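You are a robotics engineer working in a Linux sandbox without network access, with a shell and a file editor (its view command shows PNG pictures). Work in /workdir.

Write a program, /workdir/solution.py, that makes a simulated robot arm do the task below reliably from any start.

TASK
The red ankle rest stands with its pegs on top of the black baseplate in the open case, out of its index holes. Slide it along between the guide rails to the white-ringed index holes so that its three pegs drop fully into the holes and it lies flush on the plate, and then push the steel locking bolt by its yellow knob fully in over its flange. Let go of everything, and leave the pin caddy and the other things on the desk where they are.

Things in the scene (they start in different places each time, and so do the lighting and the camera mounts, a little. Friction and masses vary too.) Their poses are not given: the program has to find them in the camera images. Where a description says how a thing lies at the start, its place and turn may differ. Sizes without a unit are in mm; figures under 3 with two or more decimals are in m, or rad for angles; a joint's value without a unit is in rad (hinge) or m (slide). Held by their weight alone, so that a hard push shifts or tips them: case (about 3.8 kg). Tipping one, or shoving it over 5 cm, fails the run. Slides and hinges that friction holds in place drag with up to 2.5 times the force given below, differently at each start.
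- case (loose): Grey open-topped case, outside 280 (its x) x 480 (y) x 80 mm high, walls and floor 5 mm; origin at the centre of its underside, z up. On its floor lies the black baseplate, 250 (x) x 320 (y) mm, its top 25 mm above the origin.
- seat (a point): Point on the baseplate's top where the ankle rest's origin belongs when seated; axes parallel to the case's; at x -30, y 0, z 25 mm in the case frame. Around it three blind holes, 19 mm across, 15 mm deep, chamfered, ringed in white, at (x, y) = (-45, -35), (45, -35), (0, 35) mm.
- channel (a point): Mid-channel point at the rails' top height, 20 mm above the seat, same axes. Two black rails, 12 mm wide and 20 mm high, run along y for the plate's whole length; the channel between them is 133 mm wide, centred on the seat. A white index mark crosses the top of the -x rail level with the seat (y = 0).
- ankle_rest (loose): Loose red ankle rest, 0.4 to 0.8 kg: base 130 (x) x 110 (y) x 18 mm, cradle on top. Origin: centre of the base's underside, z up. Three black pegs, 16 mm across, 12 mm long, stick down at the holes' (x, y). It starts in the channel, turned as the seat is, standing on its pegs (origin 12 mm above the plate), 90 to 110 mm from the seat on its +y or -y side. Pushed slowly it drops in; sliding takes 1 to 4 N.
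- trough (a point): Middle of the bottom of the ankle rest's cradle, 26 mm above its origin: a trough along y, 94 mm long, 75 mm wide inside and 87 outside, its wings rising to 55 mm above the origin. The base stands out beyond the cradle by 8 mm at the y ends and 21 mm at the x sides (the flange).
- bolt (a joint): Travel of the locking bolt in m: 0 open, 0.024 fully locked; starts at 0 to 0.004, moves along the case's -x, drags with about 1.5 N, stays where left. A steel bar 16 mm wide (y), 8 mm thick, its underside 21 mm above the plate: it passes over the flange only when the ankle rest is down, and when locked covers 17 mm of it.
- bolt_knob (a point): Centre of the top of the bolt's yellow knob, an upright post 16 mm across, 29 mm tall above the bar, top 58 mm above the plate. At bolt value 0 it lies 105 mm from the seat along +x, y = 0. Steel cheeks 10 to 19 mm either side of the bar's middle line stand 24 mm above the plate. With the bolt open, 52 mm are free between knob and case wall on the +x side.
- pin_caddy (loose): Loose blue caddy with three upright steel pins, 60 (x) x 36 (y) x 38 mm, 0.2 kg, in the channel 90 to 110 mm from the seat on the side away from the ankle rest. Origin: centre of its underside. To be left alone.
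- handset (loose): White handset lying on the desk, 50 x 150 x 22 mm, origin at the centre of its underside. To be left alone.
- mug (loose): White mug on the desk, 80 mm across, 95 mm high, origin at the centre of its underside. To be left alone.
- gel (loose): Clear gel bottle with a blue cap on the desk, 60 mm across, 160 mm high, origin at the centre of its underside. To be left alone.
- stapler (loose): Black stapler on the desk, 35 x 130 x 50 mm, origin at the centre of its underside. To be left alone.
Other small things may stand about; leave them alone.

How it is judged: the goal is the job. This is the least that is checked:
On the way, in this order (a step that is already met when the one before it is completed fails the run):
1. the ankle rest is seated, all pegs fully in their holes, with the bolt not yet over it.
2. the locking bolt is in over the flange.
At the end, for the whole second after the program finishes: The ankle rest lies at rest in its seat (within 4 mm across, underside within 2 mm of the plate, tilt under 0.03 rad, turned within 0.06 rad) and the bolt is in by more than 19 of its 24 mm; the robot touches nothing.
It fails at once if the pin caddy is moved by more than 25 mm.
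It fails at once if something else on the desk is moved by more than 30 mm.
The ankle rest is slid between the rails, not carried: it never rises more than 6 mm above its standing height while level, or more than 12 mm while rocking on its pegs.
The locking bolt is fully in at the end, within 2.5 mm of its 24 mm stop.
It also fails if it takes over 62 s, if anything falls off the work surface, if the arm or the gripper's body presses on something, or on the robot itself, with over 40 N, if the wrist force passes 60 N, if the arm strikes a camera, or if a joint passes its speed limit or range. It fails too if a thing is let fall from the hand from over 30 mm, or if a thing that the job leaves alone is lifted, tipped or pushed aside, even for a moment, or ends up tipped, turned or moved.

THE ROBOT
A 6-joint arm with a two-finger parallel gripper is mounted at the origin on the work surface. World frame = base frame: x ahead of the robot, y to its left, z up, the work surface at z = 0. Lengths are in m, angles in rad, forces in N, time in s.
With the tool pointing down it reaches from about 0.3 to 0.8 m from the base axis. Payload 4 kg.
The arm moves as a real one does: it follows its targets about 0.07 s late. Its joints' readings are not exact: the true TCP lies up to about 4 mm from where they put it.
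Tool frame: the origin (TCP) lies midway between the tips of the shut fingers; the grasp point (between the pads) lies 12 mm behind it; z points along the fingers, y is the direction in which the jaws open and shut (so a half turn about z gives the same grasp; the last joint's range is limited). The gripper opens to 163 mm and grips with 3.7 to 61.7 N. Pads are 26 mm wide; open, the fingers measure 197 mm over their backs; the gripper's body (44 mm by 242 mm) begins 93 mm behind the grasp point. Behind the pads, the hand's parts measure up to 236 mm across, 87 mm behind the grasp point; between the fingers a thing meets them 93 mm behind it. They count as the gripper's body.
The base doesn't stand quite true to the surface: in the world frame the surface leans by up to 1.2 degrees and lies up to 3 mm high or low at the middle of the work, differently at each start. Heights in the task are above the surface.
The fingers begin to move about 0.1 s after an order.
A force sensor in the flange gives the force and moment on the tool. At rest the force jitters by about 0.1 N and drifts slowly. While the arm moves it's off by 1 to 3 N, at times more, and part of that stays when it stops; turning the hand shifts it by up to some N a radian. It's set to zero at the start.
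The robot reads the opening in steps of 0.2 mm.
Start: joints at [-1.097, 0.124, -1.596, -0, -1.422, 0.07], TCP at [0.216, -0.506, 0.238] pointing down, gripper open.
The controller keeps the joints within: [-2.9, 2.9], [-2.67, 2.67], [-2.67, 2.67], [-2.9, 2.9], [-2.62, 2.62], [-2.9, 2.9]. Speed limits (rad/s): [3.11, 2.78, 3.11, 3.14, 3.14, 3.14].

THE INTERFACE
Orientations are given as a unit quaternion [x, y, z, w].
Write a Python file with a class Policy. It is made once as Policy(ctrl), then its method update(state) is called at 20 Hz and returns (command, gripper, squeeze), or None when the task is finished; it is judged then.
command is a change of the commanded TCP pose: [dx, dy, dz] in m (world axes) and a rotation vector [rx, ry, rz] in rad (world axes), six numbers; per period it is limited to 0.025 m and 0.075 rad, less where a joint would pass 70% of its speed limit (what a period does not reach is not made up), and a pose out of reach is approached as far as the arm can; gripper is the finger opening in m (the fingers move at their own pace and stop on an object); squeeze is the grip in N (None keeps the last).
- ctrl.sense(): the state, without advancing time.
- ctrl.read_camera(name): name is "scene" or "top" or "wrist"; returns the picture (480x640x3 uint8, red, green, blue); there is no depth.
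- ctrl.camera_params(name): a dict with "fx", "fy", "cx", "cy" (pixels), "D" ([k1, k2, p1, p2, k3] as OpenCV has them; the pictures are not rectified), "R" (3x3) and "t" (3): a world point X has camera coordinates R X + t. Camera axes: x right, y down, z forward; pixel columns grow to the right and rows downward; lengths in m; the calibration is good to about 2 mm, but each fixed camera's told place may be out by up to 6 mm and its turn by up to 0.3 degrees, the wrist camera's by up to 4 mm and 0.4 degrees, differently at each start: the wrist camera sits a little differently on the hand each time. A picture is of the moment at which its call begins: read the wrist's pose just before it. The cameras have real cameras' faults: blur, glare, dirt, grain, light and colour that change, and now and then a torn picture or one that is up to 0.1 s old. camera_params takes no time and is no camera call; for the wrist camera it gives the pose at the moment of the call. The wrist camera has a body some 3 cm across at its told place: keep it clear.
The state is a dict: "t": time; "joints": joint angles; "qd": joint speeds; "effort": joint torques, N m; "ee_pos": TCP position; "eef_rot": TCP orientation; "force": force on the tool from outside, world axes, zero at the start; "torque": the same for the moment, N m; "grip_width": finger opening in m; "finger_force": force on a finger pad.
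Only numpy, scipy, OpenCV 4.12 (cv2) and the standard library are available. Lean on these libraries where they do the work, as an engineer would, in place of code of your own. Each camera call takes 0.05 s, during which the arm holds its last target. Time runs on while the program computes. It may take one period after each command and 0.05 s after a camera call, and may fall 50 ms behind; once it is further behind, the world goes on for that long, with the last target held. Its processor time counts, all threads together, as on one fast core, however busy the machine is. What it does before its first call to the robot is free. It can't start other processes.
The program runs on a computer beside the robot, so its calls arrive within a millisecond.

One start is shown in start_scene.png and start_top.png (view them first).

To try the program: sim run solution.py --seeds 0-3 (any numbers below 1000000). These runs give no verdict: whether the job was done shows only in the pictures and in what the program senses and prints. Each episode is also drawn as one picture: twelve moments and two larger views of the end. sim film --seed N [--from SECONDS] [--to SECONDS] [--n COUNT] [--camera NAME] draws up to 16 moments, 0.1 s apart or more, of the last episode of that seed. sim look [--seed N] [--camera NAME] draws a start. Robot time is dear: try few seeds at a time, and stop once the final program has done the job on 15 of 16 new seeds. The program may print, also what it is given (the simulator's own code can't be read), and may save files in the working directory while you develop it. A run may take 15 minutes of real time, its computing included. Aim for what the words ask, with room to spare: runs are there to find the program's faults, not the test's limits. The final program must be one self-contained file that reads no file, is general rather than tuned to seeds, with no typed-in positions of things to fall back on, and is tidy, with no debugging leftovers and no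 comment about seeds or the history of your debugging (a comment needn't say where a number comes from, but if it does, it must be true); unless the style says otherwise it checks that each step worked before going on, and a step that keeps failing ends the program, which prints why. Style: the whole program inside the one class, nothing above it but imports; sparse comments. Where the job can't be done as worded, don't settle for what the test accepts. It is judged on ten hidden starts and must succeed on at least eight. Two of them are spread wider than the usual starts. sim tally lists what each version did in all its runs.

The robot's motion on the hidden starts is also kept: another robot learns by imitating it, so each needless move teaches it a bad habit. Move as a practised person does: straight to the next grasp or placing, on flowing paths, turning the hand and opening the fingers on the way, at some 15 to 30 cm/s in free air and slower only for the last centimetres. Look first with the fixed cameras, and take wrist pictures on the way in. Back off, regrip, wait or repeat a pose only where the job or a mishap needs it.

View /workdir/start_scene.png

View /workdir/start_top.png

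```bash
cd /workdir; ls -la; sim --help; sim run --help; sim look --help; sim film --help; nproc; python3 -c "import cv2,scipy;print(cv2.__version__,scipy.__version__)"
```

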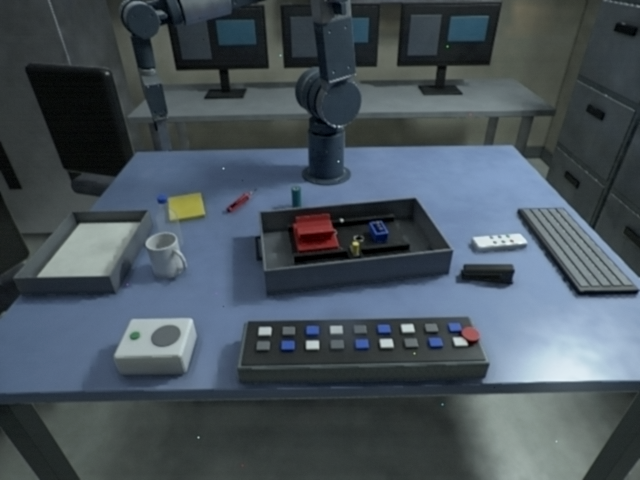

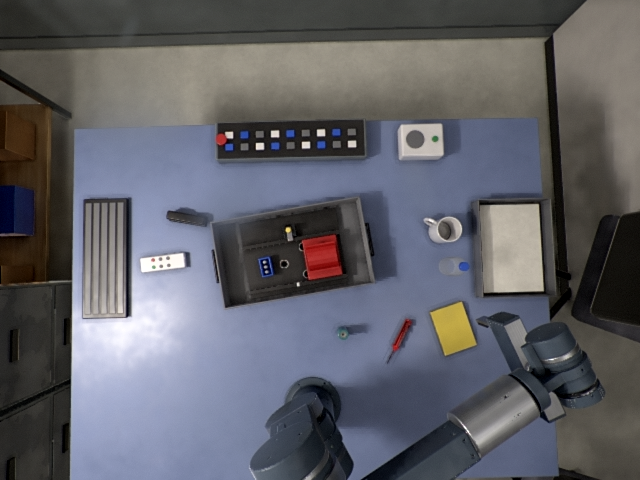

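```text
total 724
drwxr-xr-x  3 agent agent   4096 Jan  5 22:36 .
drwxr-xr-x 23 root  root    4096 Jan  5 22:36 ..
drwxr-xr-x  2 agent agent   4096 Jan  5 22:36 pics
-rw-r--r--  1 agent agent 333235 Jan  1  1970 start_scene.png
-rw-r--r--  1 agent agent 393033 Jan  1  1970 start_top.png
usage: sim [-h] {run,look,film,tally} ...

positional arguments:
  {run,look,film,tally}

options:
  -h, --help            show this help message and exit
usage: sim run [-h] [--seeds SEEDS] [--film] program

positional arguments:
  program

options:
  -h, --help     show this help message and exit
  --seeds SEEDS
  --film
usage: sim look [-h] [--seed SEED] [--camera CAMERA]

options:
  -h, --help       show this help message and exit
  --seed SEED
  --camera CAMERA
usage: sim film [-h] [--seed SEED] [--from START] [--to STOP] [--n N]
                [--camera CAMERA]

options:
  -h, --help       show this help message and exit
  --seed SEED
  --from START
  --to STOP
  --n N
  --camera CAMERA
4
4.12.0 1.16.1
```

```bash
cd /workdir; mkdir -p d; cat > probe.py <<'E'
import numpy as np, cv2, pickle, glob
class Policy:
    def __init__(s,c):
        s.c=c
    def update(s,st):
        d={'st':st}
        for n in ('top','scene','wrist'):
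            d[n]=(s.c.camera_params(n),[s.c.read_camera(n) for _ in range(2)])
        k='%.5f'%d['top'][0]['t'][0]
        print(k,st,{n:d[n][0] for n in ('top','scene','wrist')})
        pickle.dump(d,open('d/p_%s.pkl'%k,'wb'))
        return None
E
time sim run probe.py --seeds 0-7 > o.txt; head -c 5000 o.txt; ls d pics
```

```text
seed 0: ran (1.6 s)
  peaks (forces smoothed over 0.04 s; joint_speed as a share of its limit): {'wrist_N': 0.02, 'joint_speed': 0.0}
  printed:
    -0.04104 {'t': 0.0, 'joints': array([-1.09669785e+00,  1.24343462e-01, -1.59704570e+00,  4.91630020e-05,
           -1.42180175e+00,  7.02965506e-02]), 'qd': array([ 0.00067687, -0.00031763, -0.00115037, -0.00051502, -0.00184697,
            0.00030294]), 'effort': array([-1.73278747e-01, -2.83903380e+01,  2.35487832e+01, -8.90216509e-01,
            1.01167010e-02,  1.50407004e-02]), 'ee_pos': array([ 0.21589149, -0.50528927,  0.23766963]), 'eef_rot': array([ 8.34538700e-01, -5.50948744e-01, -6.84247771e-04, -4.13520821e-04]), 'force': array([0., 0., 0.]), 'torque': array([-7.46044843e-05, -1.04970893e-03,  6.34979847e-04]), 'finger_force': 0.0, 'grip_width': 0.16336} {'top': {'fx': 393.54, 'fy': 393.06, 'cx': 316.42, 'cy': 242.01, 'D': array([-0.05248,  0.06424,  0.00052,  0.00041, -0.0226 ]), 'R': array([[-0.00735424, -0.99993016, -0.00925155],
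           [-0.9969028 ,  0.00805578, -0.07822983],
           [ 0.0782989 ,  0.00864757, -0.99689242]]), 't': array([-0.04104211,  0.5423357 ,  1.26854472])}, 'scene': {'fx': 439.52, 'fy': 439.52, 'cx': 319.5, 'cy': 239.5, 'D': array([-0.05,  0.06,  0.  ,  0.  ,  0.  ]), 'R': array([[-0.00876474,  0.99980677,  0.0175955 ],
           [ 0.58341241,  0.01940377, -0.81194424],
           [-0.81212877,  0.00314895, -0.58346975]]), 't': array([ 0.03314354, -0.24437666,  1.63807055])}, 'wrist': {'fx': 389.89, 'fy': 389.47, 'cx': 322.25, 'cy': 238.93, 'D': array([-5.504e-02,  6.295e-02, -9.800e-04,  9.000e-05, -2.065e-02]), 'R': array([[-9.19565029e-01, -3.92937581e-01,  4.63893578e-04],
           [-3.81517337e-01,  8.93120325e-01,  2.38286815e-01],
           [-9.40461574e-02,  2.18943238e-01, -9.71194717e-01]]), 't': array([-0.01480803,  0.50307782,  0.54712848])}}
seed 1: ran (1.6 s)
  peaks (forces smoothed over 0.04 s; joint_speed as a share of its limit): {'wrist_N': 0.04, 'joint_speed': 0.0}
  printed:
    -0.01906 {'t': 0.0, 'joints': array([-1.09670650e+00,  1.24347054e-01, -1.59601080e+00,  4.48338365e-05,
           -1.42180071e+00,  7.03007476e-02]), 'qd': array([-0.00029581,  0.00023016, -0.00126914, -0.00072648,  0.00221131,
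            0.00085155]), 'effort': array([  0.43751797, -28.56901229,  30.29782869,  -0.83401957,
             0.04573338,   0.03503831]), 'ee_pos': array([ 0.21608371, -0.50567747,  0.2381889 ]), 'eef_rot': array([ 8.34535580e-01, -5.50953977e-01, -2.35621544e-04, -1.58235138e-04]), 'force': array([0., 0., 0.]), 'torque': array([0.01216672, 0.00811068, 0.00458456]), 'finger_force': 0.0, 'grip_width': 0.16336} {'top': {'fx': 393.54, 'fy': 393.06, 'cx': 316.42, 'cy': 242.01, 'D': array([-0.05248,  0.06424,  0.00052,  0.00041, -0.0226 ]), 'R': array([[-2.01621712e-02, -9.99795838e-01, -1.33009792e-03],
           [-9.97264626e-01,  2.02057133e-02, -7.10984803e-02],
           [ 7.11108403e-02, -1.07040124e-04, -9.97468414e-01]]), 't': array([-0.01906164,  0.53874404,  1.29161909])}, 'scene': {'fx': 439.52, 'fy': 439.52, 'cx': 319.5, 'cy': 239.5, 'D': array([-0.05,  0.06,  0.  ,  0.  ,  0.  ]), 'R': array([[ 0.02150781,  0.99974549,  0.00680955],
           [ 0.55186069, -0.00619232, -0.83391332],
           [-0.83365892,  0.02169357, -0.55185342]]), 't': array([ 0.00899592, -0.23731109,  1.62735468])}, 'wrist': {'fx': 389.89, 'fy': 389.47, 'cx': 322.25, 'cy': 238.93, 'D': array([-5.504e-02,  6.295e-02, -9.800e-04,  9.000e-05, -2.065e-02]), 'R': array([[-9.19569039e-01, -3.92928274e-01,  3.93926474e-04],
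           [-3.81620685e-01,  8.93343801e-01,  2.37281491e-01],
           [-9.35865183e-02,  2.18046382e-01, -9.71440857e-01]]), 't': array([-0.01476249,  0.50375025,  0.54724317])}}
seed 2: ran (1.6 s)
  peaks (forces smoothed over 0.04 s; joint_speed as a share of its limit): {'wrist_N': 0.02, 'joint_speed': 0.0}
  printed:
    -0.05273 {'t': 0.0, 'joints': array([-1.09669188e+00,  1.24338386e-01, -1.59704696e+00,  4.96887691e-05,
           -1.42180299e+00,  7.03021472e-02]), 'qd': array([-0.00050231, -0.00059503,  0.00123063,  0.00077805, -0.00068164,
           -0.00147527]), 'effort': array([-3.13186320e-01, -3.69098585e+01,  2.35503970e+01, -9.02812685e-01,
            1.70806366e-02, -2.70970310e-02]), 'ee_pos': array([ 0.21589437, -0.50528732,  0.23767175]), 'eef_rot': array([ 8.34538782e-01, -5.50948622e-01, -6.83000792e-04, -4.13111155e-04]), 'force': array([0., 0., 0.]), 'torque': array([-0.00018677,  0.00176756,  0.0013329 ]), 'finger_force': 0.0, 'grip_width': 0.16336} {'top': {'fx': 393.54, 'fy': 393.06, 'cx': 316.42, 'cy': 242.01, 'D': array([-0.05248,  0.06424,  0.00052,  0.00041, -0.0226 ]), 'R': array([[ 0.01453432, -0.99984109,  0.01032203],
           [-0.99607686, -0.01537927, -0.08714567],
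           [ 0.08729057, -0.00901493, -0.9961421 ]]), 't': array([-0.05272734,  0.54350632,  1.28674051])}, 'scene': {'fx': 439.52, 'fy': 439.52, 'cx': 319.5, 'cy': 239.5, 'D': arrd:
p_-0.01906.pkl
p_-0.03115.pkl
p_-0.03131.pkl
p_-0.03368.pkl
p_-0.03659.pkl
p_-0.04104.pkl
p_-0.05273.pkl
p_-0.05493.pkl

pics:

real	0m13.127s
user	0m0.023s
sys	0m0.008s
```

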